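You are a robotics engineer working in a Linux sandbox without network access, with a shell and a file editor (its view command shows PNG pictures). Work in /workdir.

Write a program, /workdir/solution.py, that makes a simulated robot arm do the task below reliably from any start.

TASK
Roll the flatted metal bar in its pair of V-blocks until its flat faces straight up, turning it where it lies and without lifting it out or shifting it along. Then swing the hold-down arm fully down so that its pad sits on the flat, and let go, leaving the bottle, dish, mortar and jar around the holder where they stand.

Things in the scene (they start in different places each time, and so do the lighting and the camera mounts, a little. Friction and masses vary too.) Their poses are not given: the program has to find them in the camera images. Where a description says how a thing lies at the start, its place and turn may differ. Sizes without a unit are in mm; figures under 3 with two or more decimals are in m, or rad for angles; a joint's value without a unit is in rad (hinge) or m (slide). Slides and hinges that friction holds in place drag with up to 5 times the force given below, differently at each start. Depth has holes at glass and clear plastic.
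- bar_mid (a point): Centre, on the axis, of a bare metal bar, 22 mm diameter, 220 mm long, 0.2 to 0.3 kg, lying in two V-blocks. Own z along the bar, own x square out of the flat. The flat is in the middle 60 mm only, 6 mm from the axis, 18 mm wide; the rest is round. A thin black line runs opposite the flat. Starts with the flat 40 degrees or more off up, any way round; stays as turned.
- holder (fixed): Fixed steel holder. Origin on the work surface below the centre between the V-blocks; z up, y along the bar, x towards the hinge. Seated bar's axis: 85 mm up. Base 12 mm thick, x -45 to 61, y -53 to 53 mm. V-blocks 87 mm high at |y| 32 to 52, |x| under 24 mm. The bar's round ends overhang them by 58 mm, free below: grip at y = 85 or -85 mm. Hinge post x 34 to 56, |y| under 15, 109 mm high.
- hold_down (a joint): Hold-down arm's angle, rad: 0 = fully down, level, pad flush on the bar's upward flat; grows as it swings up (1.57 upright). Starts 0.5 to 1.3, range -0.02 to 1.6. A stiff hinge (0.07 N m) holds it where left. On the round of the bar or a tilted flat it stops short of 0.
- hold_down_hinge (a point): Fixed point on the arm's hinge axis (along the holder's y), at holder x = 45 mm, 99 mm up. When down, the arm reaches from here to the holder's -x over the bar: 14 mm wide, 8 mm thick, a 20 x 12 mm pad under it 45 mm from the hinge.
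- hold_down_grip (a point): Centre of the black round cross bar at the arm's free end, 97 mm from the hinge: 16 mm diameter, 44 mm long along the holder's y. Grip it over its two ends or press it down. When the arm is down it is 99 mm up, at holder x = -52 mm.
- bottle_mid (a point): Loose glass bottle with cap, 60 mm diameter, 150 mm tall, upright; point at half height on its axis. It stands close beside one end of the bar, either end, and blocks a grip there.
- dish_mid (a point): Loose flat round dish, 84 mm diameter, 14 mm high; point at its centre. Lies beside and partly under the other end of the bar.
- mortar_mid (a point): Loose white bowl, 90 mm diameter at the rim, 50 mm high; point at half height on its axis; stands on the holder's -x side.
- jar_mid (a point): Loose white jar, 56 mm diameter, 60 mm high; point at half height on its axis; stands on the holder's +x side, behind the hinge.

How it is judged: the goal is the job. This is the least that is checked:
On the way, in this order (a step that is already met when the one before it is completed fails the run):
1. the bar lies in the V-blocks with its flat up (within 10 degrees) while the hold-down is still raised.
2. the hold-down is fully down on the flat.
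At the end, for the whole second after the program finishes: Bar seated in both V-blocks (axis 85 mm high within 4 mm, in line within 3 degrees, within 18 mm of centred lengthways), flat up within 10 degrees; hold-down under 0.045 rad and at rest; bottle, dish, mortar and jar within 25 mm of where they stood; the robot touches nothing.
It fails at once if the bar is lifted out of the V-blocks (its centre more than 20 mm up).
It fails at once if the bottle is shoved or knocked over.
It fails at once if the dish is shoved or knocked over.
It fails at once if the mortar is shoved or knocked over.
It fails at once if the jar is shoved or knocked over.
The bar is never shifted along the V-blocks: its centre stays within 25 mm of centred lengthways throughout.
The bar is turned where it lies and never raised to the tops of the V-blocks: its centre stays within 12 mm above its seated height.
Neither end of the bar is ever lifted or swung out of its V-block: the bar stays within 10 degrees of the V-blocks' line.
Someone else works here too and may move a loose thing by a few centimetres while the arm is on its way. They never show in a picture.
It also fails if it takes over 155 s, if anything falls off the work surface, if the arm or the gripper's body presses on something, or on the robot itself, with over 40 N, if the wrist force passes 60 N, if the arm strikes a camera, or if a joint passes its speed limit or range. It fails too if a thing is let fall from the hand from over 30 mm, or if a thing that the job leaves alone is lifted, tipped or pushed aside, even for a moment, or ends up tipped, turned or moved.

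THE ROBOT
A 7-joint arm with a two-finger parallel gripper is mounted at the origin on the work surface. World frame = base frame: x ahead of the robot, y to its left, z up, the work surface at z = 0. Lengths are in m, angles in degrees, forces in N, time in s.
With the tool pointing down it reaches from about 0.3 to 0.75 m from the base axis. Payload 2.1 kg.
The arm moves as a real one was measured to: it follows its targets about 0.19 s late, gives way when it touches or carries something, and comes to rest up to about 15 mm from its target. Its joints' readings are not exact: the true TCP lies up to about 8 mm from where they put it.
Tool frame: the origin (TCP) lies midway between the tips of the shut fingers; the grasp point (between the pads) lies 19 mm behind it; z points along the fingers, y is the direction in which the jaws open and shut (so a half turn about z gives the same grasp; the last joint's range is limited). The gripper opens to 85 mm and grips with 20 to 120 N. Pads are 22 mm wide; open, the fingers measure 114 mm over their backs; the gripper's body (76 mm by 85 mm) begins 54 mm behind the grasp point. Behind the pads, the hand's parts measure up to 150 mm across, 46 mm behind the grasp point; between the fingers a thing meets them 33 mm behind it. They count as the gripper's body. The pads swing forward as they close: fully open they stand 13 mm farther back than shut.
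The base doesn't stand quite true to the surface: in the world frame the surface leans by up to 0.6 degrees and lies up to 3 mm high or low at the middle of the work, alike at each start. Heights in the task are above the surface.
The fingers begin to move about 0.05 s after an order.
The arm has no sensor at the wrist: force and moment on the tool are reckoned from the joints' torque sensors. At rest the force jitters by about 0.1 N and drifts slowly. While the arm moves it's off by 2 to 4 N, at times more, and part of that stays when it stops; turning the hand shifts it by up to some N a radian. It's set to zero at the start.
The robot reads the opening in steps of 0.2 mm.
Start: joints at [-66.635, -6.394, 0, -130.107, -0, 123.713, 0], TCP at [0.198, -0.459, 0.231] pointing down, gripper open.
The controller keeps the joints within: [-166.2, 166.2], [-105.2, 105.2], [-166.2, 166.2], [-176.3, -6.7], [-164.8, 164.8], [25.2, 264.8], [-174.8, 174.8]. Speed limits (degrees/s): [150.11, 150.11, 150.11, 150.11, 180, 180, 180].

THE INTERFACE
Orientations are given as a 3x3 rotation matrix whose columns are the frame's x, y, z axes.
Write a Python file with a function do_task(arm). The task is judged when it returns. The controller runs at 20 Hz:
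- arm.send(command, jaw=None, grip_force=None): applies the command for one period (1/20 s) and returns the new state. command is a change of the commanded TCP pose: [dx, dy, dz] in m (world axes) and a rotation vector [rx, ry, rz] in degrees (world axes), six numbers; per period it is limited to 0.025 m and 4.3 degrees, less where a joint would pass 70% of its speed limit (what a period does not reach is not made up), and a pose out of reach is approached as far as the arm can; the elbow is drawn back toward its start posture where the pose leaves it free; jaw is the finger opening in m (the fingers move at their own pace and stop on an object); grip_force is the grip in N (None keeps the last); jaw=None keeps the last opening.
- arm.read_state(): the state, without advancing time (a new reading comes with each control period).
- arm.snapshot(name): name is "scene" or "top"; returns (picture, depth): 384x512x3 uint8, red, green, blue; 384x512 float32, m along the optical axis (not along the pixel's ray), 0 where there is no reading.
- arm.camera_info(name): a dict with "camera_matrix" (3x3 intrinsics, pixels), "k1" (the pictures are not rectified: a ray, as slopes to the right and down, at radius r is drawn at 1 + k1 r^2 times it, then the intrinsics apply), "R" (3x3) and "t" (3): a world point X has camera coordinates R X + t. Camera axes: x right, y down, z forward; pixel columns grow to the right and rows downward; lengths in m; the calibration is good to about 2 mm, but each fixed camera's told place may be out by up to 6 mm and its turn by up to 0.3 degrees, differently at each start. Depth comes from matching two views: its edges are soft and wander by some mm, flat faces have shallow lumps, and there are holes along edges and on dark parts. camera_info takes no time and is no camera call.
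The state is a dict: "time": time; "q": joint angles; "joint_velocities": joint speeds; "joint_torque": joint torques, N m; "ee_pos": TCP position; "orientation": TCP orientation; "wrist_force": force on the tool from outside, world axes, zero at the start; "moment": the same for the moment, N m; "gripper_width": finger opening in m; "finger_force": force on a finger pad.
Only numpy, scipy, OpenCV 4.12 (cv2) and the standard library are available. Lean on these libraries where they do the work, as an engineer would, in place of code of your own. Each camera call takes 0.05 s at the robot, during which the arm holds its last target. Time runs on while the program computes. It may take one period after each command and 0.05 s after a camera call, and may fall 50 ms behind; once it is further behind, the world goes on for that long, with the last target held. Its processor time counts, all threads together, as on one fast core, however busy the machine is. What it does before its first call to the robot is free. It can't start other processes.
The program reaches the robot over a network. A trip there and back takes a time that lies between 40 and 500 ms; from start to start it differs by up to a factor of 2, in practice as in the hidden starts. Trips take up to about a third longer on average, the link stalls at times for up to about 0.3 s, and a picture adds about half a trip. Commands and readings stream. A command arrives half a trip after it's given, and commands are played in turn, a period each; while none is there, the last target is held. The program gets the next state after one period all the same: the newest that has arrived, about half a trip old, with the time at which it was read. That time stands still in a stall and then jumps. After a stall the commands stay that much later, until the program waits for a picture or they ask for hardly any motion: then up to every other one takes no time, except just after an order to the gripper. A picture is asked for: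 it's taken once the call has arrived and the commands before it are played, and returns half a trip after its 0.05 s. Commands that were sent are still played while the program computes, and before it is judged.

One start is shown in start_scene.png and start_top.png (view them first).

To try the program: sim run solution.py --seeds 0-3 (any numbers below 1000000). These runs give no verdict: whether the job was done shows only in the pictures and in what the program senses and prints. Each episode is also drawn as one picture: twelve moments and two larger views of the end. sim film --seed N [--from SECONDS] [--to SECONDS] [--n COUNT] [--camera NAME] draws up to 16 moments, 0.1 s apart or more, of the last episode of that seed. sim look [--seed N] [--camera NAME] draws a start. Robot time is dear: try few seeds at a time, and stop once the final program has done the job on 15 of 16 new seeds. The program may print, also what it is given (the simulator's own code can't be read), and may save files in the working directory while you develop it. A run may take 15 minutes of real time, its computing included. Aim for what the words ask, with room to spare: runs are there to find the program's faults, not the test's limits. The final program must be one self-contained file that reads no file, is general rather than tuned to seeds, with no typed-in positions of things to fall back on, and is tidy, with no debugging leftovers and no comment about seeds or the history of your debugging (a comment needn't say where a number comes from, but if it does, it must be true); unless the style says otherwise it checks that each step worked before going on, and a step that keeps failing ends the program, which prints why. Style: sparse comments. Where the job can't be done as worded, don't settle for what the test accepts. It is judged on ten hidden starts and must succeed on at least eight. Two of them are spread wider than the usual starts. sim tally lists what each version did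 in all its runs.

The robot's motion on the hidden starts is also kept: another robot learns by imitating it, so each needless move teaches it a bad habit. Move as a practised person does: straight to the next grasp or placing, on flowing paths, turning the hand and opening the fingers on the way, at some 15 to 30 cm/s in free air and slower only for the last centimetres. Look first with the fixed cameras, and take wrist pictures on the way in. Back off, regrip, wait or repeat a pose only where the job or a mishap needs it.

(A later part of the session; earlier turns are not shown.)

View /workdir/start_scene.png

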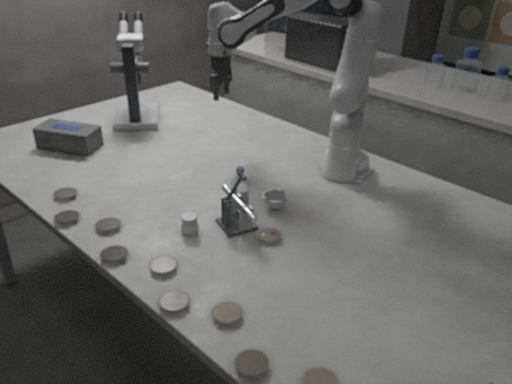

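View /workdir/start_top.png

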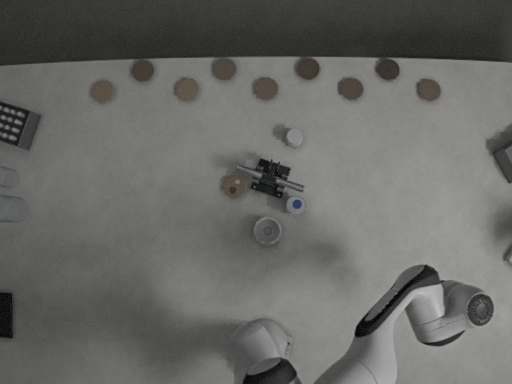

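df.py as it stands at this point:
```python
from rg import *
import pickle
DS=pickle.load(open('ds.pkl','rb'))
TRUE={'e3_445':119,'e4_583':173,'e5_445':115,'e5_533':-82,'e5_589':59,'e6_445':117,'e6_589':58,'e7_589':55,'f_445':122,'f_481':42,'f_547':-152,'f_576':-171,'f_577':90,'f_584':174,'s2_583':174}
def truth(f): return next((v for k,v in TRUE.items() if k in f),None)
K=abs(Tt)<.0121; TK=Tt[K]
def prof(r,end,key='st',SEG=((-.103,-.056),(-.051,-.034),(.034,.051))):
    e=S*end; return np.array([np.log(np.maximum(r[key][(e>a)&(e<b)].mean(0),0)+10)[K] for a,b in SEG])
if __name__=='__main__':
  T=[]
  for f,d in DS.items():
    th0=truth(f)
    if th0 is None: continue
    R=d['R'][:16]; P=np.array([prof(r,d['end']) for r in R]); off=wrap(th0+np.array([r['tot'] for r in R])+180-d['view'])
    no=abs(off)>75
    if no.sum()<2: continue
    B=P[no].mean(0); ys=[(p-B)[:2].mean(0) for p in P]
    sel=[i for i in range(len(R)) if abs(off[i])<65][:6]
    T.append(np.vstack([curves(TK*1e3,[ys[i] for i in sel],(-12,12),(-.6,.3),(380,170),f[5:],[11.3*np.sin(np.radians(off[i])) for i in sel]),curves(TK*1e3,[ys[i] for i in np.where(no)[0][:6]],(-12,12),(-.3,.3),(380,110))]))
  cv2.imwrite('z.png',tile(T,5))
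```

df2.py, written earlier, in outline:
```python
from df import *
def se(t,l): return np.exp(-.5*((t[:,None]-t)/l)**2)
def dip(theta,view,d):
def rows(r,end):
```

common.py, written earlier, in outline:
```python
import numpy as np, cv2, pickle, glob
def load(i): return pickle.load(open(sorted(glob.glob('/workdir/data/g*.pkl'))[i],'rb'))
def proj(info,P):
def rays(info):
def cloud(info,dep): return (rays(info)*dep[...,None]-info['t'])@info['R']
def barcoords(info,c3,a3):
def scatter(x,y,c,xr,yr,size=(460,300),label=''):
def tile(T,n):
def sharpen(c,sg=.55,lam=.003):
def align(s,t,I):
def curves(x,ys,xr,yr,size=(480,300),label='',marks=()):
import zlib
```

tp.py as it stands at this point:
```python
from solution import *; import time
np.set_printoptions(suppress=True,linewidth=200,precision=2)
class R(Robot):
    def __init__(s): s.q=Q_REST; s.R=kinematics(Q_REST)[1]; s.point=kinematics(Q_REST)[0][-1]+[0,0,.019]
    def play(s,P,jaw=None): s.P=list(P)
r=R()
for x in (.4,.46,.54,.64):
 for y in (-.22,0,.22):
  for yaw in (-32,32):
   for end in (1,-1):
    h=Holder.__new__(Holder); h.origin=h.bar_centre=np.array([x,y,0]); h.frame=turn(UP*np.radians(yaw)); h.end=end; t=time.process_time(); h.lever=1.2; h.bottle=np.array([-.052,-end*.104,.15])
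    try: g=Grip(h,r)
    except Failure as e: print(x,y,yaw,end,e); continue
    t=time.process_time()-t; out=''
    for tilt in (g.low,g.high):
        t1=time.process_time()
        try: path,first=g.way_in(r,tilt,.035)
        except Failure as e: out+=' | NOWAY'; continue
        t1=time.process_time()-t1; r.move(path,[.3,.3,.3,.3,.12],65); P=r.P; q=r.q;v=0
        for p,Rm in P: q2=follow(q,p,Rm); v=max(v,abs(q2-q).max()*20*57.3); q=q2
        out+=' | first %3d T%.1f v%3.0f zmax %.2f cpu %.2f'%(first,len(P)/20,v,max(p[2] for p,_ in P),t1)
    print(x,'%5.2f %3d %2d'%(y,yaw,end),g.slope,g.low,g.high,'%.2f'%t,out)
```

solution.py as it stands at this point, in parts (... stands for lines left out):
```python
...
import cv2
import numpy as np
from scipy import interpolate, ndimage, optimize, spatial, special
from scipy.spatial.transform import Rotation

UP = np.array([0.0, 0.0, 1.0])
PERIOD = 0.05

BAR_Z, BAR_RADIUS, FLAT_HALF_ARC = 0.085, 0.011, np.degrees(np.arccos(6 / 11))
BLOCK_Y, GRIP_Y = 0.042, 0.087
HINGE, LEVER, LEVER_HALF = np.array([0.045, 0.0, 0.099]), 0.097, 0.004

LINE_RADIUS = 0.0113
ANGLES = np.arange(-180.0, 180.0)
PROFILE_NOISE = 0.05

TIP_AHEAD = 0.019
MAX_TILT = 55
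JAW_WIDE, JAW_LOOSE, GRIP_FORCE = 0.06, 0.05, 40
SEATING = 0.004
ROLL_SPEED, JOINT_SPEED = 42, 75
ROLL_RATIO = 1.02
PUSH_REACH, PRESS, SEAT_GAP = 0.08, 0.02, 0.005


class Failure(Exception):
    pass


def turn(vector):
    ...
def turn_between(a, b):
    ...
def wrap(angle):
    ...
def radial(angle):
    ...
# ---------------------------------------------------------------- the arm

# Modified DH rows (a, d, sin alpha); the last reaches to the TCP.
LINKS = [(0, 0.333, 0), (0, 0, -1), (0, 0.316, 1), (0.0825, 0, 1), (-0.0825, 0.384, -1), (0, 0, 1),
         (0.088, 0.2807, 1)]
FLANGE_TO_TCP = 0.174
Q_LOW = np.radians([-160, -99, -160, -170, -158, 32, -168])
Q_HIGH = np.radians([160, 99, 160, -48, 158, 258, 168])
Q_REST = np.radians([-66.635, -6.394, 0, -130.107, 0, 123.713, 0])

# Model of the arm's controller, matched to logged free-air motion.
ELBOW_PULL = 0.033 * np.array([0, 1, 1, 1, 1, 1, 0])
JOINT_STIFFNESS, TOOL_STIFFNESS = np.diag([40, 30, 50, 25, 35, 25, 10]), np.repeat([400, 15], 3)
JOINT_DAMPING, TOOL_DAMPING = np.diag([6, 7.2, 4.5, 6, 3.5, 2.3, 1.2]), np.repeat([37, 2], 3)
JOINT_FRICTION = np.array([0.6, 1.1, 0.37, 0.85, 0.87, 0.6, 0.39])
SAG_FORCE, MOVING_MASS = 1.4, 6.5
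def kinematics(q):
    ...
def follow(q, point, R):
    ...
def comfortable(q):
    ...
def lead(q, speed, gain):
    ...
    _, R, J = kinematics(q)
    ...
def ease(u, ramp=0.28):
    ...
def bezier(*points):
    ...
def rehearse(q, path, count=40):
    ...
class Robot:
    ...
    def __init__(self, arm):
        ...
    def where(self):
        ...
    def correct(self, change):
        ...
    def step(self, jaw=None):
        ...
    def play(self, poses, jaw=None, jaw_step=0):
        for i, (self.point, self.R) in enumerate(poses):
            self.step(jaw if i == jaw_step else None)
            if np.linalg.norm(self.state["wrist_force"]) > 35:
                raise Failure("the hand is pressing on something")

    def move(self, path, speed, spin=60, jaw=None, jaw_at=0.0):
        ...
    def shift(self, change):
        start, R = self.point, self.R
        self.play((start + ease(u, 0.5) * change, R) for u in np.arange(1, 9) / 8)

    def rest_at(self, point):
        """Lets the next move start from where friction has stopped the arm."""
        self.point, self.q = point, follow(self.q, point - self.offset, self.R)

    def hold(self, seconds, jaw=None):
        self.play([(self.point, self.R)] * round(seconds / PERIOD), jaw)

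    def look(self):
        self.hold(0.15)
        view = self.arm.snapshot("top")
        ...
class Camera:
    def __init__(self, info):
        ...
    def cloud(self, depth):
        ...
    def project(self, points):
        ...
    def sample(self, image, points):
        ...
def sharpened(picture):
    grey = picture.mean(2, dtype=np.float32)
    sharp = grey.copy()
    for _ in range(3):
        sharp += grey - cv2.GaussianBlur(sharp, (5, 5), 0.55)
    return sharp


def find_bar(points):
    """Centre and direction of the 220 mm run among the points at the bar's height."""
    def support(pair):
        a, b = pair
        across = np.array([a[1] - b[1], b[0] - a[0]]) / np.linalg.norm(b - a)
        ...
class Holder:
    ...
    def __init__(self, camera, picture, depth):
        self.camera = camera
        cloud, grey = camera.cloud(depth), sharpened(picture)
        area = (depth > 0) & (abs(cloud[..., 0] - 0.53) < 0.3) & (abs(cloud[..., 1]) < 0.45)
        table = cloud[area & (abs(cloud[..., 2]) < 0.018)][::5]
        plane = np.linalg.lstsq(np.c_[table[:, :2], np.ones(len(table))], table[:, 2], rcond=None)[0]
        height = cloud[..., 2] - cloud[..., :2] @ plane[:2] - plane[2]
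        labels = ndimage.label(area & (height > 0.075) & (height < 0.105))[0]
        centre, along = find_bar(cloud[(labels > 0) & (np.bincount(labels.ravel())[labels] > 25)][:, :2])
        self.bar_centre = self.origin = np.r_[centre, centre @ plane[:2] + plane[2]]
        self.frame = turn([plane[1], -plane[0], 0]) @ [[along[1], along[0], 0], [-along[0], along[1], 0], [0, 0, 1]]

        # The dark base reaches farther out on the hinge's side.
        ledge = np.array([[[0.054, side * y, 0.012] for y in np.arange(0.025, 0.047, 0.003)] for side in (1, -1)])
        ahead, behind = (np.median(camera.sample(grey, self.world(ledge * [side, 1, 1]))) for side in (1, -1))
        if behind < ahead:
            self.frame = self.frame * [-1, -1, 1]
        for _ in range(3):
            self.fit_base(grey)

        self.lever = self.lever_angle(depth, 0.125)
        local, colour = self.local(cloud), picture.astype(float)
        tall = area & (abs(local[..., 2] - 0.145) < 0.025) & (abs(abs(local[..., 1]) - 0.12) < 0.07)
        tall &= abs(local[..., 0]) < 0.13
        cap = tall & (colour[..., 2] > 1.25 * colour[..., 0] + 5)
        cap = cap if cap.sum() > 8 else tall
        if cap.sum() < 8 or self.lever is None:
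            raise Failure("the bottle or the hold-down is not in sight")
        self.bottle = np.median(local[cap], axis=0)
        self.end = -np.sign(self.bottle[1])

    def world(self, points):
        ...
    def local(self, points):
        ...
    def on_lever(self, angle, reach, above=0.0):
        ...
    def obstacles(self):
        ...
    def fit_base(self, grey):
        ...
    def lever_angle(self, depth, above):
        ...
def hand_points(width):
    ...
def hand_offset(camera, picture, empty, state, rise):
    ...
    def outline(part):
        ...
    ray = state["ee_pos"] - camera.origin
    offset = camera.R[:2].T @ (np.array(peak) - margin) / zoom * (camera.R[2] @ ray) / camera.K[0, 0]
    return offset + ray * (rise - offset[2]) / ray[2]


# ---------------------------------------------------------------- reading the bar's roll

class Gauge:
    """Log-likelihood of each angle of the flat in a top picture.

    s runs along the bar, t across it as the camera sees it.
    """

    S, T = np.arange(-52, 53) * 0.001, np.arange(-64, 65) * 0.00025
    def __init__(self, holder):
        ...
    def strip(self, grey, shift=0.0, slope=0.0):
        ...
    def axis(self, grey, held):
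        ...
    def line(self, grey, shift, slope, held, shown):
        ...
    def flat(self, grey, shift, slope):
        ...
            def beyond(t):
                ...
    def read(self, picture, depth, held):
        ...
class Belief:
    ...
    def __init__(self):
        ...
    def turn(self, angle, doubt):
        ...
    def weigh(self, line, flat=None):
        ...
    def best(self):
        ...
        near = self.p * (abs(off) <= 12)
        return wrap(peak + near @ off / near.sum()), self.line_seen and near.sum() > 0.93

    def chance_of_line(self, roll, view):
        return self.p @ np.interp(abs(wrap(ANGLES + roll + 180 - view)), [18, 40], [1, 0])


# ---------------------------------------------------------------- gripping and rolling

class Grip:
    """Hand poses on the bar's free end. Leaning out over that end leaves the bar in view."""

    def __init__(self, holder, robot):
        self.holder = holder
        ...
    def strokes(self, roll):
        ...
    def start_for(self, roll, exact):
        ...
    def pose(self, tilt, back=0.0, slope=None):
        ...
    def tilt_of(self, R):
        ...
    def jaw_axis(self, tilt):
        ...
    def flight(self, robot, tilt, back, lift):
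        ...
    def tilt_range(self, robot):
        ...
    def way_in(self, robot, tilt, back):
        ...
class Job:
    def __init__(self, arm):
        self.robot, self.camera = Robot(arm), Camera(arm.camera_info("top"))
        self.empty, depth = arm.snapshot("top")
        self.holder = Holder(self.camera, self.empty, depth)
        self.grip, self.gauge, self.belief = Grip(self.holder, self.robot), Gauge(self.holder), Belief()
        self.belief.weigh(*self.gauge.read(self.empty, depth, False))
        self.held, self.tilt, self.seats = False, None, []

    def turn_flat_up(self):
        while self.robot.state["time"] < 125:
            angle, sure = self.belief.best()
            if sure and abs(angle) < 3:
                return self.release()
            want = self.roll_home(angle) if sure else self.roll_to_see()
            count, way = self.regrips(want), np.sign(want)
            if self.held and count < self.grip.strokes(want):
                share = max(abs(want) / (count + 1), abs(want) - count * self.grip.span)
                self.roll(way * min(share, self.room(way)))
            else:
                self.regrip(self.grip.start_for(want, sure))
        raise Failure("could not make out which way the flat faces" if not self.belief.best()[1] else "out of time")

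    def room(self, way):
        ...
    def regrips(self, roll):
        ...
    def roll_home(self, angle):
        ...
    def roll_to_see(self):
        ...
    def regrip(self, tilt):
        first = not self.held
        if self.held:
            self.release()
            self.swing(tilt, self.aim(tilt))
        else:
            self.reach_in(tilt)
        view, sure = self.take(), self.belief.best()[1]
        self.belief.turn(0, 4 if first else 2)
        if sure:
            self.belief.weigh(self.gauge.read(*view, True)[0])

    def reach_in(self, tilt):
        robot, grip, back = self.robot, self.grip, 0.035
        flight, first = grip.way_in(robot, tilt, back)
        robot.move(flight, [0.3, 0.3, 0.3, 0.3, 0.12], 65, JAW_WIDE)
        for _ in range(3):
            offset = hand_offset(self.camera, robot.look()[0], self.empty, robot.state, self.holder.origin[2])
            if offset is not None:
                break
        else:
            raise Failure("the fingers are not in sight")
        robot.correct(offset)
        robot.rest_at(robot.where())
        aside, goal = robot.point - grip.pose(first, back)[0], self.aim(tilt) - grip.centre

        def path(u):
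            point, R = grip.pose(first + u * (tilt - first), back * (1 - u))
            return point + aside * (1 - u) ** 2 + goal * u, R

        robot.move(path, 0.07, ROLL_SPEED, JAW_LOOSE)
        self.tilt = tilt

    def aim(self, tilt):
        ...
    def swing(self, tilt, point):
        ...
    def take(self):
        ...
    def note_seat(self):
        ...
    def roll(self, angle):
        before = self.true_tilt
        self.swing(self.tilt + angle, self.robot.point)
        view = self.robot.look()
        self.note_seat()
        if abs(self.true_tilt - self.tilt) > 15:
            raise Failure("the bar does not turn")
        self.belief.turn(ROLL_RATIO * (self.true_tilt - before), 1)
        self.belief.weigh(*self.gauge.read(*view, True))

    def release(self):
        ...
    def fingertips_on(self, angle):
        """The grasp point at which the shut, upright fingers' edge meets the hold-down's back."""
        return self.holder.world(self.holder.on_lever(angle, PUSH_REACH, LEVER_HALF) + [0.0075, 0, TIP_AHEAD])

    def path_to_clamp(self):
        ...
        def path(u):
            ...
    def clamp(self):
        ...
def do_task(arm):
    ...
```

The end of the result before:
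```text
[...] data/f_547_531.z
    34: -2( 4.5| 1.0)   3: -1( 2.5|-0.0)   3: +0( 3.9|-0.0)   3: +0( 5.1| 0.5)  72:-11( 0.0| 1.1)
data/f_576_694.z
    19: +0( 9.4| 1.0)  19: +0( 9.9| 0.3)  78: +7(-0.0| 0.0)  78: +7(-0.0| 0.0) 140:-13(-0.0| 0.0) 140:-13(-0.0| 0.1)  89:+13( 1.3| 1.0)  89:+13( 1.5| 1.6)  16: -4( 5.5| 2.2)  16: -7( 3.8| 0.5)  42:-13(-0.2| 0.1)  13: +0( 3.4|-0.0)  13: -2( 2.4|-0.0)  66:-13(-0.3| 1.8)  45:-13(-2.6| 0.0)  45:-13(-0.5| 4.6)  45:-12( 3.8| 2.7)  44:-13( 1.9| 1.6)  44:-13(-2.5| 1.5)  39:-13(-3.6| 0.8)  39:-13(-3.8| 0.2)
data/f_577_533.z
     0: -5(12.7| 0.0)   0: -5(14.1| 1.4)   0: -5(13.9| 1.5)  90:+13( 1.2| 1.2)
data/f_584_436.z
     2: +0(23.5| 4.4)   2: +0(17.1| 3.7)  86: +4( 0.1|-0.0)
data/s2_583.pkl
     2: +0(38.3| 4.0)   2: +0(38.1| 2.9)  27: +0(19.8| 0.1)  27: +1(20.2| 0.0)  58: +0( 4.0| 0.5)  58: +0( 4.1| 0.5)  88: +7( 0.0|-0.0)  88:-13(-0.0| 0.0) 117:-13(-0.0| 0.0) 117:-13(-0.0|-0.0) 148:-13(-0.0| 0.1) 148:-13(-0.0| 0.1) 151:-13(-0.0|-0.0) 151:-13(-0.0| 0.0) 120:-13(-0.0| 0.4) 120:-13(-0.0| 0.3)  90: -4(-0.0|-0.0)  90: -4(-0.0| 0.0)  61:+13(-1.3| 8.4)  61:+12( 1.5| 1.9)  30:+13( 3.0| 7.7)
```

```bash
cd /workdir && cat > fl.py <<'E'
from df import *
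import warnings; warnings.simplefilter('ignore')
from scipy.interpolate import RegularGridInterpolator as RG
def mids(r,d):
    clear=RG((Gauge.S,Gauge.T),d['clear']*1.,bounds_error=False,fill_value=1)(np.stack(np.meshgrid(S,Tt,indexing='ij'),-1))>.99
    x=np.where(clear,r['st'],np.nan); lg=lambda v:np.log(np.maximum(v,0)+10); o=[]
    for side in(1,-1):
        m=lg(np.nanmean(x[abs(S-d['slid']-side*.0135)<.0125],0)); o.append((m,lg(r['st'][abs(S-side*.043)<.008].mean(0))))
    return np.array(o)
if __name__=='__main__':
  T=[]
  for f,d in DS.items():
    th0=truth(f)
    if th0 is None or 'e4' in f or 'e6' in f: continue
    im=np.full((720,330,3),(90,40,40),np.uint8); R=d['R'][:24]
    for r in R:
        th=wrap(th0+r['tot']-d['view']); M=mids(r,d); far=M[1 if d['end']>0 else 0]; y=int((th+180)*2)
        for c,v in enumerate((np.nanmean(M[:,0]-M[:,1],0),far[0]-far[1][abs(Tt)<.008].mean())):
            row=np.repeat(np.clip(128+np.nan_to_num(v,nan=0)*220,0,255),2)[:,None]*np.ones(3); row[np.repeat(np.isnan(v),2)]=(0,70,0); im[max(y-10,0):y+10,c*165:c*165+162]=row
    for y in range(0,720,4):
        for e in(-57,57):
            a=y/2-180+e
            if abs(a)<90:
                for c in(0,1): im[y,c*165+81+int(round(11*np.sin(np.radians(a))*5))]=(0,0,255)
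    cv2.putText(im,'%s %.2f'%(f[5:],d['lever']),(3,14),0,.5,(0,255,255)); T.append(im)
  cv2.imwrite('z.png',tile(T,6))
E
python fl.py
```

View /workdir/z.png

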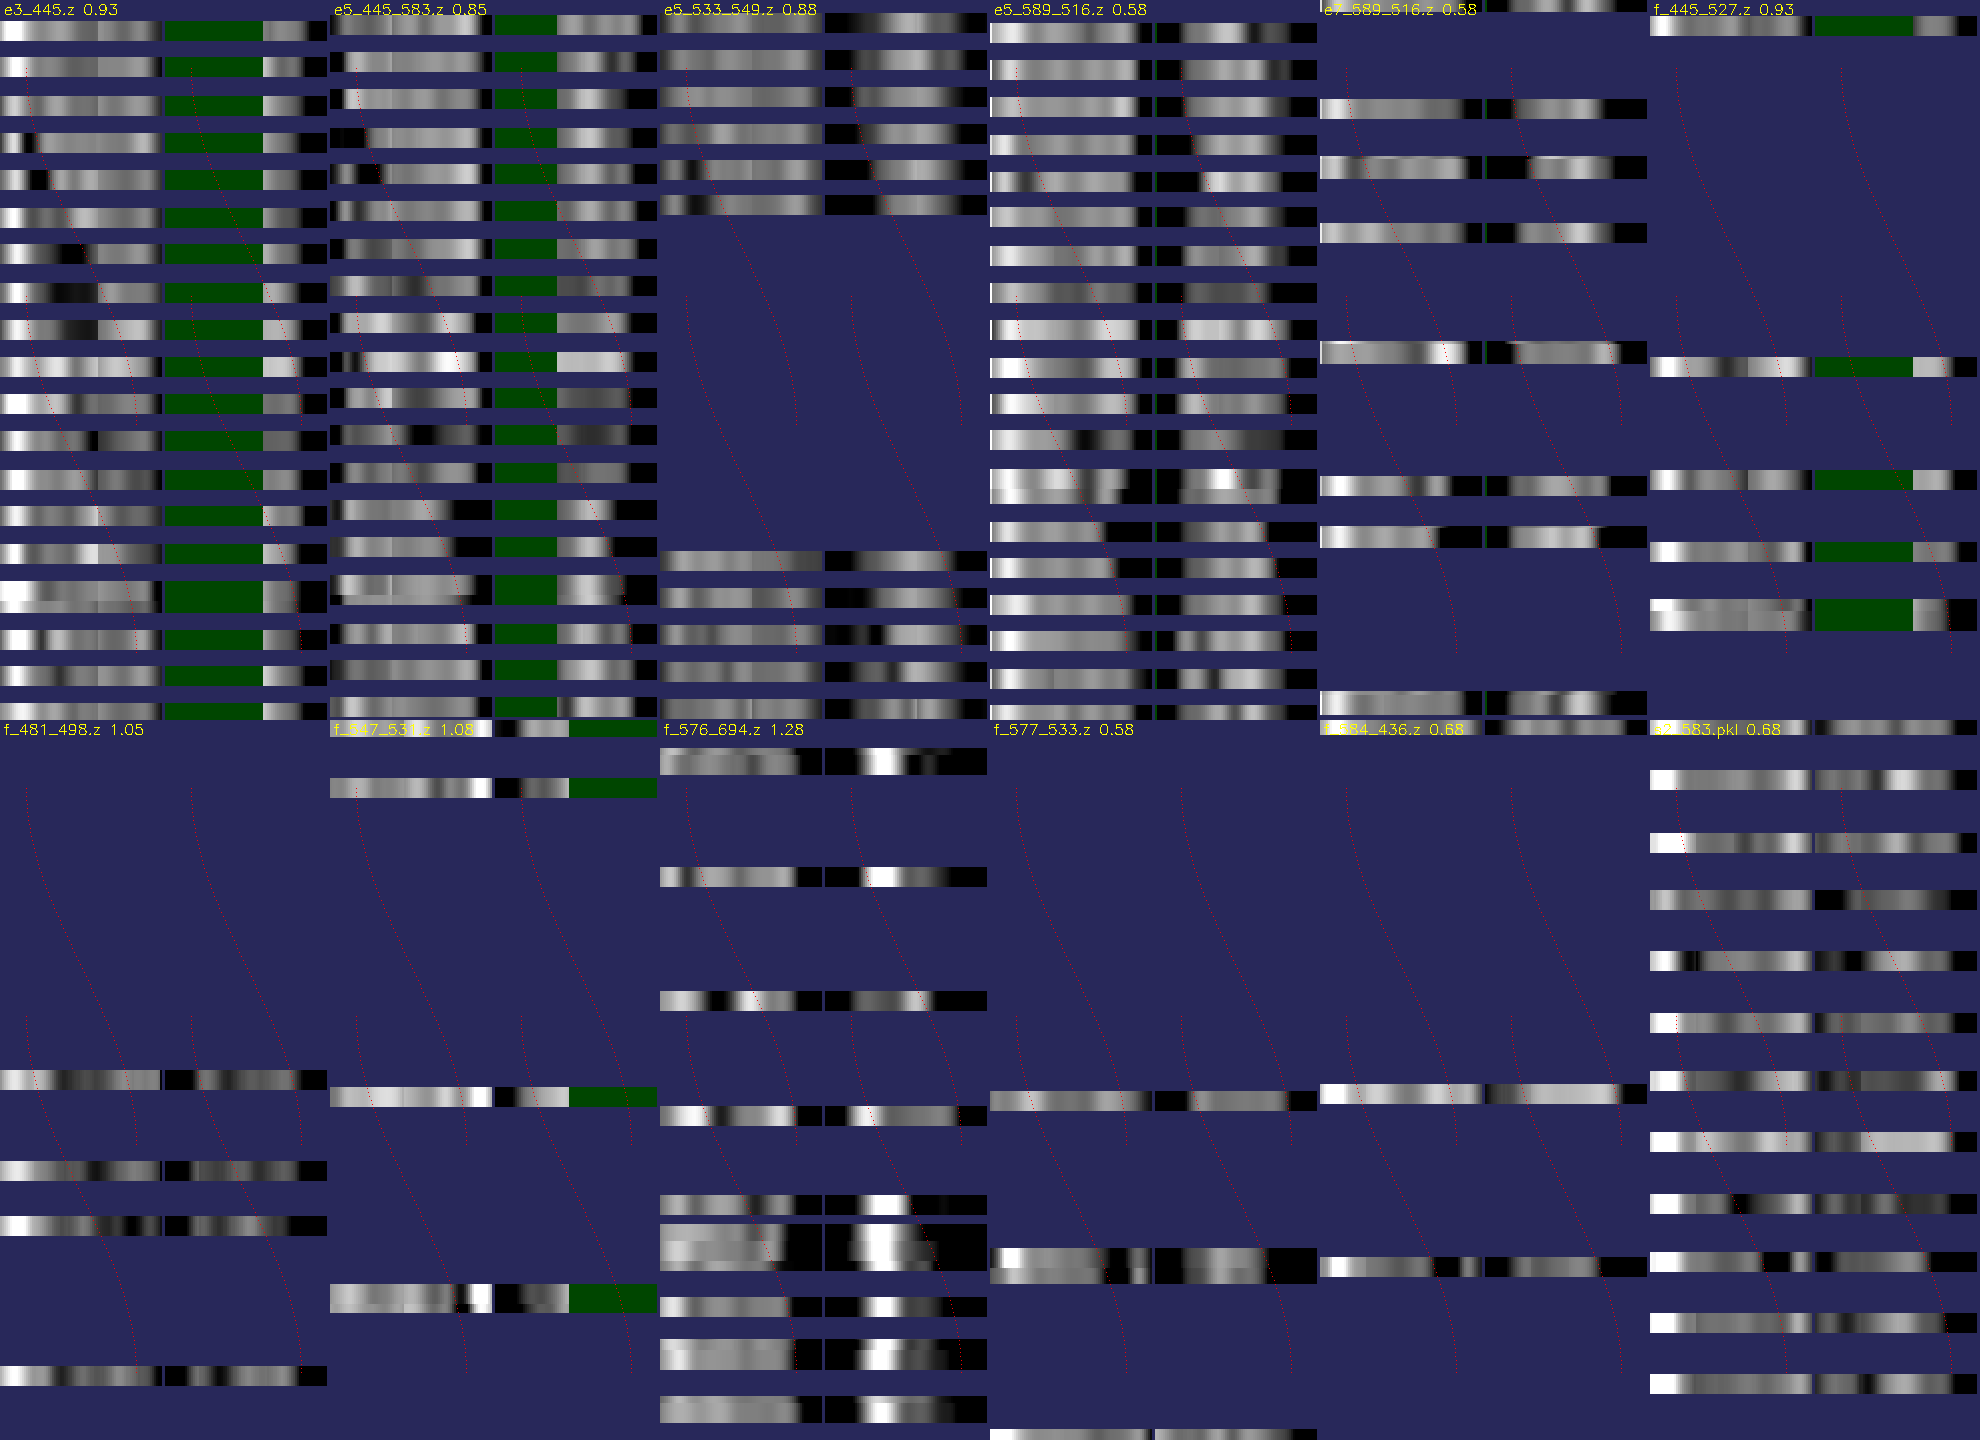

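```bash
cd /workdir && cat > df3.py <<'E'
from df2 import *
import warnings; warnings.simplefilter('ignore')
N=[];L=[]
for f,d in DS.items():
    th0=truth(f)
    if th0 is None: continue
    R=d['R'][1:(12 if 'f_576' in f or 'e6' in f else 24)]; X=[rows(r,d['end']) for r in R]; off=wrap(th0+np.array([r['tot'] for r in R])+180-d['view'])
    for i in range(len(R)):
        for j in range(max(i-5,0),len(R[:i+5])):
            if abs(R[i]['tot']-R[j]['tot'])<30 or abs(off[j])<85: continue
            D=np.nanmean(X[i]-X[j],0)
            if abs(off[i])>85 and i>j: N.append(D)
            elif abs(off[i])<75: L.append((off[i],D,f))
N=np.array(N); print(len(N),len(L))
def cov(v): return v[0]**2+v[1]**2*se(TK,v[2]*1e-3)+v[3]**2*se(TK,v[4]*1e-3)+.01**2*np.eye(len(TK))
def nll(v):
    c=2*cov(np.exp(v)); return (np.linalg.solve(c,N.T)*N.T).sum()/len(N)+np.linalg.slogdet(c)[1]
v=np.exp(optimize.minimize(nll,np.log([.05,.05,5,.02,1.6]),method='Nelder-Mead').x); print(v.round(3)); print(N.std(0)[::5].round(3))
Ci=np.linalg.inv(2*cov(v))
for lo,hi in((0,15),(15,30),(30,45),(45,58),(58,75)):
    o=[]
    for off,D,f in L:
        if lo<=abs(off)<hi:
            t0=.0113*np.sin(np.radians(off)); b=[]
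            for w in(.0012,.0015,.0018):
              for dt in np.arange(-20,21)*1e-4:
                m=-np.exp(-.5*((TK-t0-dt)/w)**2); z,q=m@Ci@D,m@Ci@m; b.append((z*abs(z)/q/2,z/q,w*1e3,dt*1e3*np.sign(off)))
            o.append(max(b))
    print(lo,hi,len(o),'score,A,w,dt(outward) pct',np.percentile(o,[10,50,90],axis=0).T.round(2).tolist())
E
python df3.py
```

```text
163 133
[0.031 0.046 2.41  0.    0.586]
[0.071 0.061 0.052 0.048 0.064 0.093 0.116 0.128 0.112 0.066 0.06  0.061
 0.064]
0 15 41 score,A,w,dt(outward) pct [[17.63, 25.07, 99.61], [0.3, 0.41, 0.7], [1.5, 1.5, 1.8], [-0.2, 0.1, 1.1]]
15 30 19 score,A,w,dt(outward) pct [[9.29, 18.69, 60.86], [0.26, 0.34, 0.54], [1.5, 1.5, 1.8], [0.08, 0.5, 0.98]]
30 45 17 score,A,w,dt(outward) pct [[4.65, 13.05, 24.7], [0.11, 0.26, 0.35], [1.2, 1.5, 1.62], [0.2, 0.5, 0.94]]
45 58 24 score,A,w,dt(outward) pct [[3.25, 6.18, 16.36], [0.11, 0.18, 0.28], [1.2, 1.5, 1.5], [-1.27, -0.35, 0.37]]
58 75 32 score,A,w,dt(outward) pct [[0.88, 3.92, 12.42], [0.07, 0.17, 0.3], [1.2, 1.5, 1.8], [-1.38, -0.1, 0.99]]
```

```bash
cd /workdir && cp solution.py sol_v1.py && python - <<'E'
s=open('solution.py').read()
def rep(a,b):
    global s
    assert s.count(a)==1,(s.count(a),a); s=s.replace(a,b)
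i=s.index("class Gauge:"); j=s.index("# ---------------------------------------------------------------- gripping and rolling")
s=s[:i]+'''def likeness(t, length):
    return np.exp(-0.5 * (np.subtract.outer(t, t) / length) ** 2)


class Gauge:
    """Log-likelihoods of each angle of the flat, from top pictures.

    In a strip, s runs along the bar and t across it as the camera sees it.
    """

    S, T = np.arange(-104, 105) * 0.001, np.arange(-32, 33) * 0.0005

    def __init__(self, holder, picture):
        self.holder, self.camera, self.grey = holder, holder.camera, sharpened(picture)
        self.eye = holder.local(self.camera.origin) - BAR_Z * UP
        self.view = np.degrees(np.arctan2(self.eye[0], self.eye[2]))
        self.first, self.history = self.strip(self.grey), []
        s = self.S * holder.end
        self.rounds = [(s > a) & (s < b) for a, b in ((-0.103, -0.08), (-0.08, -0.056), (-0.051, -0.033), (0.033, 0.051))]

        # The raised hold-down hides part of the flat.
        clear = np.ones(self.first.shape, bool)
        shaft = [(reach, 0.004, 0.007) for reach in np.arange(0.02, LEVER, 0.004)]
        for reach, thick, wide in shaft + [(LEVER, 0.008, 0.022), (0.045, 0.012, 0.01)]:
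            p = holder.on_lever(holder.lever, reach) - BAR_Z * UP
            scale = self.eye[2] / (self.eye[2] - p[2])
            x, y, _ = self.eye + scale * (p - self.eye)
            clear &= (abs(self.S - y) > scale * wide + 0.003)[:, None] | (abs(self.T - x) > scale * thick + 0.004)
        slid = holder.local(holder.bar_centre)[1]
        self.halves = [clear & (abs(self.S - slid - side * 0.0135) < 0.0125)[:, None] for side in (1, -1)]

    def strip(self, image, shift=0.0, slope=0.0):
        t = (self.T + shift + slope * self.S[:, None])[..., None]
        return self.camera.sample(image, self.holder.world(
            t * radial(self.view + 90) + self.S[:, None, None] * [0, 1, 0] + BAR_Z * UP)).clip(0)

    def held_strip(self, picture):
        """The held bar lies a little askew; its strip is lined up with the first one."""
        grey, shifts, slopes = sharpened(picture), np.linspace(-0.0045, 0.0045, 91), np.linspace(-0.04, 0.04, 41)
        strip, inside, cost = self.strip(grey), abs(self.T) < 0.0125, 0
        for rows in self.rounds:
            old, new = (ndimage.gaussian_filter1d(np.log(x[rows].mean(0) + 10), 1.6, order=1) for x in (self.first, strip))
            miss = np.interp(self.T[inside] + shifts[:, None], self.T, new) - old[inside]
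            misfit = np.log((miss ** 2).mean(1) + 0.1 * (old[inside] ** 2).mean())
            cost = cost + np.interp(shifts[:, None] + slopes * self.S[rows].mean(), shifts, misfit)
        i, j = np.unravel_index(cost.argmin(), cost.shape)
        return self.strip(grey, shifts[i], slopes[j])

    def line_at_start(self):
        """The black line makes pixels darker than both their neighbours across the bar."""
        eye, rays = self.eye, self.camera.rays @ self.holder.frame
        level = np.hypot(rays[..., 0], rays[..., 2])
        s = eye[1] - rays[..., 1] * (eye[0] * rays[..., 0] + eye[2] * rays[..., 2]) / level ** 2
        t = (eye[2] * rays[..., 0] - eye[0] * rays[..., 2]) / level
        use = (abs(t) < 0.016) & (abs(s) < 0.1) & (abs(s) > 0.033)
        beside = np.minimum(np.roll(self.grey, 1, 0), np.roll(self.grey, -1, 0))[use]
        dips = np.clip(1 - self.grey[use] / np.maximum(beside, 1), -0.1, 0.5)
        off = wrap(ANGLES + 180 - self.view)
        places, strength = LINE_RADIUS * np.sin(np.radians(off)), []
        for slope in np.linspace(-0.008, 0.008, 9):
            weights = np.exp(-0.5 * ((t[use] - slope * s[use] - places[:, None]) / 0.0005) ** 2)
            strength.append(weights @ dips / (weights.sum(1) + 1) - 0.5 * abs(slope))
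        clutter = np.interp(abs(places), [0.0055, 0.0075], [0.08, 0.19])
        worst = np.interp(abs(places), [0.005, 0.0085], [-2, 0])
        return np.where(abs(off) < 58, np.maximum(45 * (np.max(strength, axis=0) - clutter), worst), 0)

    def line_by_change(self, strip, depth, rolled):
        """Highlights and rims cancel against the earlier strips, which leaves the line as it is and as it was."""
        arm = ndimage.binary_dilation((depth > 0) & (self.camera.cloud(depth)[..., 2] > 0.22), iterations=2)
        inside = abs(self.T) < 0.0122
        shown = np.any(self.rounds, axis=0) & (self.strip(arm.astype(np.float32))[:, inside].max(1) < 0.1)
        now = np.ma.masked_where(~shown[:, None] & inside[inside], np.log(strip[:, inside] + 10))
        self.history.append((rolled, now))
        turns, strips = zip(*self.history)
        change = (now - np.ma.array(strips[:-1]).mean(0)).mean(0) if len(turns) > 1 else np.ma.masked
        if np.ma.is_masked(change):
            return np.zeros(len(ANGLES))

        t, slips = self.T[inside], np.linspace(-0.0008, 0.0008, 5)
        noise = 0.1 ** 2 + 0.05 ** 2 * likeness(t, 0.0024) + 0.015 ** 2 * likeness(t, 0.0012) + 0.012 ** 2 * np.eye(len(t))
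        off = wrap(ANGLES + (np.array(turns) - rolled)[:, None] + 180 - self.view)[..., None]
        places = LINE_RADIUS * np.sin(np.radians(off)) + slips[:, None, None, None]
        dips = -np.interp(abs(off), [0, 35, 55, 85], [0.4, 0.3, 0.18, 0]) * np.exp(-0.5 * ((t - places) / 0.00145) ** 2)
        expected = dips[:, -1] - dips[:, :-1].mean(1)
        weights = expected @ np.linalg.inv(noise) * (1 - 1 / len(turns))
        # The line's contrast is known only to about a third.
        match, power = weights @ change.data + 9, (weights * expected).sum(-1) + 9
        score = (match ** 2 / power - 9 - np.log(power / 9)) / 2
        return np.logaddexp(special.logsumexp(score, axis=0, b=special.comb(4, range(5))[:, None] / 16), -4)

    def flat(self, strip):
        """Fits the middle's profile as the round part's with an evenly lit band cut into it."""
        def beyond(t):
            return special.ndtr((self.T - t) / 0.0013)

        off, score = wrap(ANGLES - self.view)[:, None], 0
        ends = BAR_RADIUS * np.sin(np.radians(np.clip(off + [-FLAT_HALF_ARC, FLAT_HALF_ARC], -90, 90)))
        band, left, right = beyond(ends[:, :1]) - beyond(ends[:, 1:]), 1 - beyond(-BAR_RADIUS), beyond(BAR_RADIUS)
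        rest = np.clip(1 - band - left - right, 0, 1)
        for side, half in zip((1, -1), self.halves):
            count, round_ = half.sum(0), strip[abs(self.S - side * 0.043) < 0.008].mean(0)
            level = round_[abs(self.T) < 0.009].mean()
            middle = (strip * half).sum(0) / np.maximum(count, 1) / level
            beside = middle[(abs(self.T) > 0.013) & (count > 1)]
            ground = np.median(beside) if len(beside) else 0.5
            tone = np.interp(abs(off), [30, 60, 85], [1.0, 0.8, ground])
            basis = np.stack(np.broadcast_arrays(rest * (round_ / level - 1), rest, band, left, right), axis=-1)
            guess = np.hstack(np.broadcast_arrays(0.9, 0.95, tone, ground, ground))
            doubt = np.hstack(np.broadcast_arrays(0.35, 0.12, np.interp(abs(off), [30, 85], [0.35, 0.12]), 0.15, 0.15))
            weight = 8 * np.minimum(count, 10) * (abs(self.T) < 0.0145)
            miss = middle - np.einsum("atk,ak->at", basis, guess)
            basis = basis * doubt[:, None]
            pull = np.einsum("atk,t,at->ak", basis, weight, miss)
            normal = (basis.transpose(0, 2, 1) * weight) @ basis + np.eye(5)
            cost = miss ** 2 @ weight - (pull * np.linalg.solve(normal, pull[..., None])[..., 0]).sum(1)
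            score = score - (cost / max(1, cost.min() / 10) + np.linalg.slogdet(normal)[1]) / 2
        return score - score.max()


class Belief:
    """Probability of each angle of the flat. The line fixes it; the flat's own look is only a rough guide."""

    def __init__(self):
        self.p, self.sure = special.expit((abs(ANGLES) - 35) / 2), False

    def turn(self, angle, doubt):
        moved = np.interp(ANGLES - angle, ANGLES, self.p, period=360)
        self.p = ndimage.gaussian_filter1d(moved, doubt, mode="wrap") + 1e-6

    def weigh(self, line, flat=None):
        self.p = self.p * np.exp(line - line.max())
        if flat is not None and not self.sure:
            rough = ndimage.gaussian_filter1d(np.exp(flat / 2), 12, mode="wrap")
            self.p *= rough / rough.max() + 0.15
        self.p /= self.p.sum()
        off = wrap(ANGLES - ANGLES[ndimage.gaussian_filter1d(self.p, 4, mode="wrap").argmax()])
        near = self.p * (abs(off) <= 15)
        mean = near @ off / near.sum()
        self.angle, self.spread = wrap(ANGLES[0] - off[0] + mean), np.sqrt(near @ (off - mean) ** 2 / near.sum())
        self.sure = near.sum() > 0.9 if self.sure else near.sum() > 0.96 and self.spread < 3.3

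    def chance_of_line(self, roll, view):
        return self.p @ np.interp(abs(wrap(ANGLES + roll + 180 - view)), [15, 40, 65], [1, 0.85, 0])


'''+s[j:]
rep("PROFILE_NOISE = 0.05\n","")
rep("160, -48, 158","160, -58, 158")
rep("BLOCK_Y, GRIP_Y = 0.042, 0.087","GRIP_Y = 0.087")
rep("""        self.grip, self.gauge, self.belief = Grip(self.holder, self.robot), Gauge(self.holder), Belief()
        self.belief.weigh(*self.gauge.read(self.empty, depth, False))
        self.held, self.tilt, self.seats = False, None, []
""","""        self.grip, self.gauge, self.belief = Grip(self.holder, self.robot), Gauge(self.holder, self.empty), Belief()
        self.belief.weigh(self.gauge.line_at_start(), self.gauge.flat(self.gauge.first))
        self.held, self.seats = False, []
        self.tilt = self.true_tilt = self.rolled = 0.0
""")
rep("angle, sure = self.belief.best()","angle, sure = self.belief.angle, self.belief.sure")
rep("self.roll(way * min(share, self.room(way)))","self.roll(way * min(share / ROLL_RATIO, self.room(way)))")
rep("""if not self.belief.best()[1] else "out of time")""","""if not self.belief.sure else "out of time")""")
rep("""        view, sure = self.take(), self.belief.best()[1]
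        self.belief.turn(0, 4 if first else 2)
        if sure:
            self.belief.weigh(self.gauge.read(*view, True)[0])
""","""        picture, depth = self.take()
        self.belief.turn(0, 4 if first else 2)
        if first:
            self.gauge.line_by_change(self.gauge.held_strip(picture), depth, self.rolled)
""")
rep("""        view = self.robot.look()
        self.note_seat()
        if abs(self.true""","""        picture, depth = self.robot.look()
        self.note_seat()
        if abs(self.true""")
rep("""        self.belief.turn(ROLL_RATIO * (self.true_tilt - before), 1)
        self.belief.weigh(*self.gauge.read(*view, True))
""","""        turned, strip = ROLL_RATIO * (self.true_tilt - before), self.gauge.held_strip(picture)
        self.rolled += turned
        self.belief.turn(turned, 1)
        self.belief.weigh(self.gauge.line_by_change(strip, depth, self.rolled), self.gauge.flat(strip))
""")
rep("""        for i, (self.point, self.R) in enumerate(poses):
""","""        before = self.state["wrist_force"]
        for i, (self.point, self.R) in enumerate(poses):
""")
rep("""np.linalg.norm(self.state["wrist_force"]) > 35""","""np.linalg.norm(self.state["wrist_force"] - before) > 38""")
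rep("+ [0.0075, 0, TIP_AHEAD])","+ [0.0075, 0, FINGER_REACH])")
rep("TIP_AHEAD = 0.019","TIP_AHEAD, FINGER_REACH = 0.019, 0.022")
rep("0.08, 0.02, 0.005","0.08, 0.018, 0.004")
rep("""    def hold(self, seconds""","""    def reconcile(self):
        \"\"\"The controller drops motion that it can't make; a free hand at rest shows whether it has.\"\"\"
        R = self.state["orientation"]
        lost = np.linalg.norm(self.where() - self.point) > 0.007 or np.linalg.norm(turn_between(R, self.R)) > 0.05
        if lost:
            self.sent, self.q, self.R = (self.state["ee_pos"], R), np.radians(self.state["q"]), R
            self.rest_at(self.where())
        return lost

    def hold(self, seconds""")
rep("""        for _ in range(3):
            robot.look()
            miss = (self.aim(self.tilt) - robot.where()) @ axis
            if abs(miss) < slack:
                break
            if abs(miss) > 0.015:
                raise Failure("the hand does not get to the bar")
            robot.rest_at(robot.point + axis * ((robot.where() - robot.point) @ axis))
            robot.shift(miss * axis)
""","""        for attempt in range(5):
            robot.look()
            miss = (self.aim(self.tilt) - robot.where()) @ axis
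            if robot.reconcile():
                start, R, spin = robot.point, robot.R, turn_between(robot.R, self.grip.pose(self.tilt)[1])
                robot.move(lambda u: (start + u * (self.aim(self.tilt) - start), turn(u * spin) @ R), 0.03, 20)
            elif abs(miss) < slack + 0.0005 * attempt:
                break
            else:
                if not attempt:
                    robot.rest_at(robot.point - miss * axis)
                robot.shift(miss * axis)
        else:
            raise Failure("the hand does not get to the bar")
""")
rep("""        robot.correct(offset)
        robot.rest_at(robot.where())
""","""        robot.correct(offset)
        robot.reconcile()
        robot.rest_at(robot.where())
""")
open('solution.py','w').write(s)
E
cat > rp.py <<'E'
# replay beliefs offline
import sys,glob,time,pickle; from common import rd; from solution import *
def roll_of(R,F,end):
    y=F.T@R[:,1]*end; return np.degrees(np.arctan2(-y[2],y[0]))
for f in sys.argv[1:]:
    d=rd(f); cam=Camera(d['top_info']); P=d['pics']; h=Holder(cam,P[0]['im'],P[0]['dep']); t=time.process_time(); G=Gauge(h,P[0]['im']); b=Belief(); b.weigh(G.line_at_start(),G.flat(G.first)); o=['%.0f%s'%(b.angle,'!'*int(b.sure))]; tot=0; prev=None
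    for p in P[1:]:
        if not .015<p['st']['gripper_width']<.025: continue
        r=roll_of(p['st']['orientation'],h.frame,h.end); dep=p['dep'].astype(np.float32)
        if p['tag']=='take':
            b.turn(0,2 if G.history else 4)
            if not G.history: G.line_by_change(G.held_strip(p['im']),dep,0.)
            o.append('|')
        else:
            t=time.process_time(); tot+=1.02*(r-prev); b.turn(1.02*(r-prev),1); st=G.held_strip(p['im']); l=G.line_by_change(st,dep,tot); b.weigh(l,G.flat(st)); t=time.process_time()-t
            o.append('%+.0f:%.0f±%.1f%s(%.0f)'%(tot,wrap(b.angle-tot),b.spread,'!'*int(b.sure),l.max()))
        prev=r
        if len(o)>16: break
    print(f[5:],' '.join(o),'cpu %.2f'%t)
E
python rp.py data/f_*.z data/e7*.z
cat > tp.py <<'E'
from solution import *; import time,sys
np.set_printoptions(suppress=True,linewidth=200,precision=2)
class Arm:
    def __init__(s): s.q=Q_REST.copy(); P,s.R,_=kinematics(s.q); s.p=P[-1]; s.reset(); s.t=0
    def reset(s): s.v=0; s.q4=-180; s.lim=999; s.P=[]
    def read_state(s): return dict(ee_pos=s.p,orientation=s.R,q=np.degrees(s.q),wrist_force=np.zeros(3))
    def send(s,c,j,f):
        s.p=s.p+c[:3]; s.R=turn(np.radians(c[3:]))@s.R; q=follow(s.q,s.p-.019*s.R[:,2],s.R); q=follow(s.q,s.p-.019*s.R[:,2],s.R)
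        s.v=max(s.v,(np.degrees(abs(q-s.q))*20/[105,105,105,105,126,126,126]).max()); s.q=q; d=np.degrees(q); s.q4=max(s.q4,d[3]); s.t+=.05
        s.lim=min(s.lim,(d-[-166,-105,-166,-176,-164,25,-174]).min(),([166,105,166,-7,164,264,174]-d).min()); return s.read_state()
def rep(a): o=' v%.2f q4%4.0f l%3.0f'%(a.v,a.q4,a.lim); a.reset(); return o
hand=hand_points(.05)[::15]+[0,0,.019]; shut=hand_points(.002)[::15]+[0,0,.019]
for x in (.4,.5,.6,.65):
 for y in (-.22,0,.22):
  for yaw in (-32,32):
   for end in (1,-1):
    a=Arm(); r=Robot(a); h=Holder.__new__(Holder); h.origin=h.bar_centre=np.array([x,y,0]); h.frame=turn(UP*np.radians(yaw)); h.end=end; h.lever=np.random.choice([.5,1.3]); h.bottle=np.array([-.052,-end*.104,.15])
    try: g=Grip(h,r); path,first=g.way_in(r,g.low,.035)
    except Failure as e: print(x,y,yaw,end,e); continue
    J=Job.__new__(Job); J.robot,J.grip,J.holder=r,g,h; r.move(path,[.3,.3,.3,.3,.12],65); out='fly'+rep(a); r.correct(np.array([-.01,0,0]))
    J.tilt=first; J.swing(g.low-2,g.centre); J.swing(g.high+2,g.centre); J.swing(np.random.choice([g.low,g.high]),g.centre); out+=' | roll'+rep(a)
    path=J.path_to_clamp(); t=a.t; r.move(path,[0.2, 0.25, 0.15, 0.08, 0.08, 0.06]); out+=' | clamp'+rep(a)+' T%.1f'%(a.t-t)
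    balls=np.array([[0,y_,BAR_Z,.011] for y_ in np.linspace(-.1,.1,41)]+[[*h.on_lever(h.lever,q),.008] for q in np.arange(0,.1,.005)]+[[*(h.on_lever(h.lever,.097)+[0,q,0]),.008] for q in np.linspace(-.02,.02,9)])
    c=[(spatial.distance.cdist(h.local(p+(hand if u<.32 else shut)@R.T),balls[:,:3])-balls[:,3]).min()*1e3 for u in(.05,.1,.15,.2,.3,.4,.5,.6) for p,R in[path(u)]]
    print(x,'%5.2f %3d %2d'%(y,yaw,end),g.slope,'%3d %3d'%(g.low,g.high),out,h.lever,np.round(c).astype(int))
E
python tp.py
```

```text
f_445_527.z -44 | -64:122±4.1(6) +6:121±3.3!(1) | +68:127±2.1!(14) -28:127±2.0!(2) | -121:126±2.6!(2) cpu 0.02
f_481_498.z 48 | +102:40±2.8!(7) +28:40±2.5!(2) | -45:40±2.4!(3) cpu 0.06
f_547_531.z -78 | -103:-153±3.2!(7) -31:-152±2.1!(8) -107:-152±2.0!(2) | -206:-153±2.6!(3) cpu 0.07
f_576_694.z 46 | +59:-170±2.4!(11) | +122:-170±2.4!(4) | +179:-171±2.5!(2) | +252:-169±4.5!(5) | +324:-173±2.2!(11) +241:-173±2.2!(3) +298:-176±2.1!(1) +328:-172±1.8!(9) +274:-174±2.0!(2) +238:-174±2.0!(3) +296:-175±2.3!(2) cpu 0.02
f_577_533.z 85 | +83:84±2.2!(22) -8:84±1.9!(4) | -86:85±2.3!(1) cpu 0.08
f_584_436.z 174! | -89:173±2.0!(33) | -176:173±1.9!(11) cpu 0.06
e7_589_516.z 110 | +108:56±2.1!(49) | +200:56±1.8!(16) | +293:56±2.0!(5) | +385:55±2.1!(6) | +478:55±1.7!(70) | +386:55±2.4!(3) | +294:55±2.7!(2) | +202:55±2.8!(2) cpu 0.02
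0.4 -0.22 -32  1 50 -55  55 fly v0.67 q4-130 l 26 | roll v0.51 q4 -72 l 31 | clamp v1.11 q4 -66 l 27 T3.7 0.5 [11 17 30 45 47 48 37 16]
0.4 -0.22 -32 -1 50 -55  55 fly v0.70 q4-130 l 21 | roll v0.57 q4 -82 l 25 | clamp v0.83 q4-135 l 20 T4.5 0.5 [10 11 19 31 28 41 34 17]
0.4 -0.22  32  1 50 -10  55 fly v0.60 q4-130 l 14 | roll v0.64 q4-139 l  9 | clamp v0.67 q4-131 l 19 T4.9 1.3 [13 27 43 56 34 40 34 13]
0.4 -0.22  32 -1 50 -55  40 fly v0.64 q4 -82 l 45 | roll v0.53 q4 -46 l 33 | clamp v9.15 q4 -24 l 17 T5.0 1.3 [14 27 42 55 31 38 33 15]
0.4  0.00 -32  1 50 -55  55 fly v0.65 q4-124 l 25 | roll v0.42 q4 -68 l 35 | clamp v0.69 q4-127 l 18 T3.8 0.5 [10  9 18 31 28 44 36 16]
0.4  0.00 -32 -1 50  -5  55 fly v0.68 q4-130 l 17 | roll v0.48 q4-122 l 14 | clamp v0.68 q4-135 l 13 T4.8 1.3 [11 16 28 44 28 33 32 15]
0.4  0.00  32  1 50  -5  55 fly v0.41 q4-130 l 27 | roll v0.48 q4-121 l 13 | clamp v0.57 q4-120 l 18 T4.9 1.3 [13 27 43 56 34 40 34 13]
0.4  0.00  32 -1 50 -55  55 fly v0.60 q4-124 l 32 | roll v0.51 q4 -68 l 35 | clamp v1.13 q4 -59 l 18 T4.9 1.3 [13 25 45 55 33 39 33 15]
0.4  0.22 -32  1 50 -55  40 fly v0.68 q4 -85 l 23 | roll v0.53 q4 -46 l 33 | clamp v3.77 q4 -23 l 16 T3.9 0.5 [12 21 35 50 45 49 37 16]
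0.4  0.22 -32 -1 62  -5  55 fly v0.52 q4-130 l 20 | roll v0.69 q4-133 l 12 | clamp v0.66 q4-135 l 19 T3.6 0.5 [11 19 33 48 46 46 35 17]
0.4  0.22  32  1 50 -55  55 fly v0.47 q4-125 l 24 | roll v0.57 q4 -82 l 28 | clamp v1.03 q4-121 l 23 T5.8 1.3 [ 9  0  4 19 29 26 32 13]
0.4  0.22  32 -1 50 -55  55 fly v0.69 q4-130 l 18 | roll v0.53 q4 -73 l 31 | clamp v0.95 q4 -64 l 27 T4.9 1.3 [13 25 45 55 33 39 33 15]
0.5 -0.22 -32  1 50 -55  40 fly v0.62 q4-126 l 42 | roll v0.66 q4 -40 l 33 | clamp v1.25 q4 -99 l 44 T5.5 1.3 [ 9  0  4 19 29 26 32 13]
0.5 -0.22 -32 -1 50 -55  55 fly v0.76 q4-130 l 31 | roll v0.61 q4 -55 l 34 | clamp v0.88 q4-115 l 31 T4.7 0.5 [10 11 19 31 28 41 34 17]
0.5 -0.22  32  1 50 -15  55 fly v0.64 q4-130 l 23 | roll v0.61 q4-121 l 23 | clamp v0.67 q4-121 l 23 T3.7 0.5 [11 17 30 45 47 48 37 16]
0.5 -0.22  32 -1 74 -55  35 fly v0.59 q4-103 l 46 | roll v0.53 q4 -46 l 39 | clamp v0.74 q4-105 l 47 T4.8 1.3 [10  8 12 24 18 24 31 15]
0.5  0.00 -32  1 62 -55  40 fly v0.59 q4-122 l 36 | roll v0.65 q4 -46 l 37 | clamp v2.89 q4 -23 l 16 T4.8 1.3 [15 28 45 51 30 40 34 13]
0.5  0.00 -32 -1 50 -55  55 fly v0.73 q4-130 l 16 | roll v0.65 q4-104 l 16 | clamp v0.82 q4-112 l 12 T6.8 1.3 [ 9  2  4 19 30 25 31 15]
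0.5  0.00  32  1 50 -55  55 fly v0.66 q4-130 l 19 | roll v0.74 q4-104 l 15 | clamp v0.50 q4-102 l 36 T4.9 1.3 [13 27 43 56 34 40 34 13]
0.5  0.00  32 -1 62 -55  40 fly v0.68 q4-122 l 37 | roll v0.60 q4 -46 l 37 | clamp v0.90 q4-113 l 36 T5.2 1.3 [ 9  5  8 22 24 25 31 15]
0.5  0.22 -32  1 74 -55  35 fly v0.57 q4-103 l 30 | roll v0.60 q4 -46 l 39 | clamp v1.56 q4 -34 l 27 T4.6 1.3 [15 30 48 44 27 40 34 13]
0.5  0.22 -32 -1 50 -10  55 fly v0.76 q4-130 l 19 | roll v0.63 q4-121 l 22 | clamp v0.63 q4-111 l 23 T4.9 1.3 [13 25 45 55 33 39 33 15]
0.5  0.22  32  1 50 -55  55 fly v0.59 q4-130 l 19 | roll v0.61 q4 -54 l 37 | clamp v0.88 q4-115 l 31 T4.7 0.5 [10  9 18 31 28 44 36 16]
0.5  0.22  32 -1 50 -55  40 fly v0.67 q4-126 l 27 | roll v0.97 q4 -40 l 33 | clamp v5.07 q4  -3 l -4 T3.6 0.5 [12 19 33 48 45 47 35 17]
0.6 -0.22 -32  1 74 -55  20 fly v0.61 q4-120 l 44 | roll v0.95 q4 -36 l 29 | clamp v1.86 q4 -65 l 54 T5.8 1.3 [ 9  6 12 25 17 25 32 13]
0.6 -0.22 -32 -1 50 -55  35 fly v0.72 q4-126 l 42 | roll v0.64 q4 -50 l 39 | clamp v1.07 q4 -90 l 45 T4.8 0.5 [10 11 19 31 28 41 34 17]
0.6 -0.22  32  1 74 -55  55 fly v0.67 q4-130 l 18 | roll v0.94 q4 -78 l 18 | clamp v0.96 q4 -92 l 25 T3.9 0.5 [11 15 27 39 21 43 36 16]
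0.6 -0.22  32 -1 74 -55   0 fly v0.53 q4 -86 l 46 | roll v0.60 q4 -45 l 38 | clamp v1.26 q4 -78 l 53 T4.7 1.3 [10  8 12 24 18 24 31 15]
0.6  0.00 -32  1 74 -55  20 fly v0.58 q4-115 l 39 | roll v0.75 q4 -43 l 36 | clamp v1.48 q4 -36 l 29 T4.4 1.3 [14 27 44 40 24 39 34 13]
0.6  0.00 -32 -1 50 -55  55 fly v0.72 q4-130 l 26 | roll v0.62 q4 -80 l 18 | clamp v0.55 q4 -76 l 48 T4.9 1.3 [13 25 45 55 33 39 33 15]
0.6  0.00  32  1 50 -55  55 fly v0.60 q4-130 l 28 | roll v0.63 q4 -80 l 17 | clamp v0.74 q4 -78 l 47 T3.7 0.5 [11 17 30 45 47 48 37 16]
/workdir/solution.py:584: RuntimeWarning: invalid value encountered in scalar power
  return lambda u: (curve(u), turn(yaw * (1 - (1 - u) ** 1.3) * UP) @ R0 @ turn(lean * u * u))
numpy/linalg/_linalg.py:2431: RuntimeWarning: invalid value encountered in det
  r = _umath_linalg.det(a, signature=signature)
Traceback (most recent call last):
  File "/workdir/tp.py", line 20, in <module>
    J=Job.__new__(Job); J.robot,J.grip,J.holder=r,g,h; r.move(path,[.3,.3,.3,.3,.12],65); out='fly'+rep(a); r.correct(np.array([-.01,0,0]))
                                                       ~~~~~~^^^^^^^^^^^^^^^^^^^^^^^^^^^
  File "/workdir/solution.py", line 170, in move
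    self.play(map(path, us), jaw, np.searchsorted(us, jaw_at))
    ~~~~~~~~~^^^^^^^^^^^^^^^^^^^^^^^^^^^^^^^^^^^^^^^^^^^^^^^^^
  File "/workdir/solution.py", line 155, in play
    self.step(jaw if i == jaw_step else None)
    ~~~~~~~~~^^^^^^^^^^^^^^^^^^^^^^^^^^^^^^^^
  File "/workdir/solution.py", line 141, in step
    q = follow(self.q, self.point - self.offset, self.R)
  File "/workdir/solution.py", line 81, in follow
    miss = np.r_[point + TIP_AHEAD * R[:, 2] - places[-1], turn_between(now, R)]
                                                           ~~~~~~~~~~~~^^^^^^^^
  File "/workdir/solution.py", line 38, in turn_between
    return Rotation.from_matrix(b @ a.T).as_rotvec()
           ~~~~~~~~~~~~~~~~~~~~^^^^^^^^^
  File "scipy/spatial/transform/_rotation.pyx", line 1159, in scipy.spatial.transform._rotation.Rotation.from_matrix
numpy.linalg.LinAlgError: SVD did not converge
```

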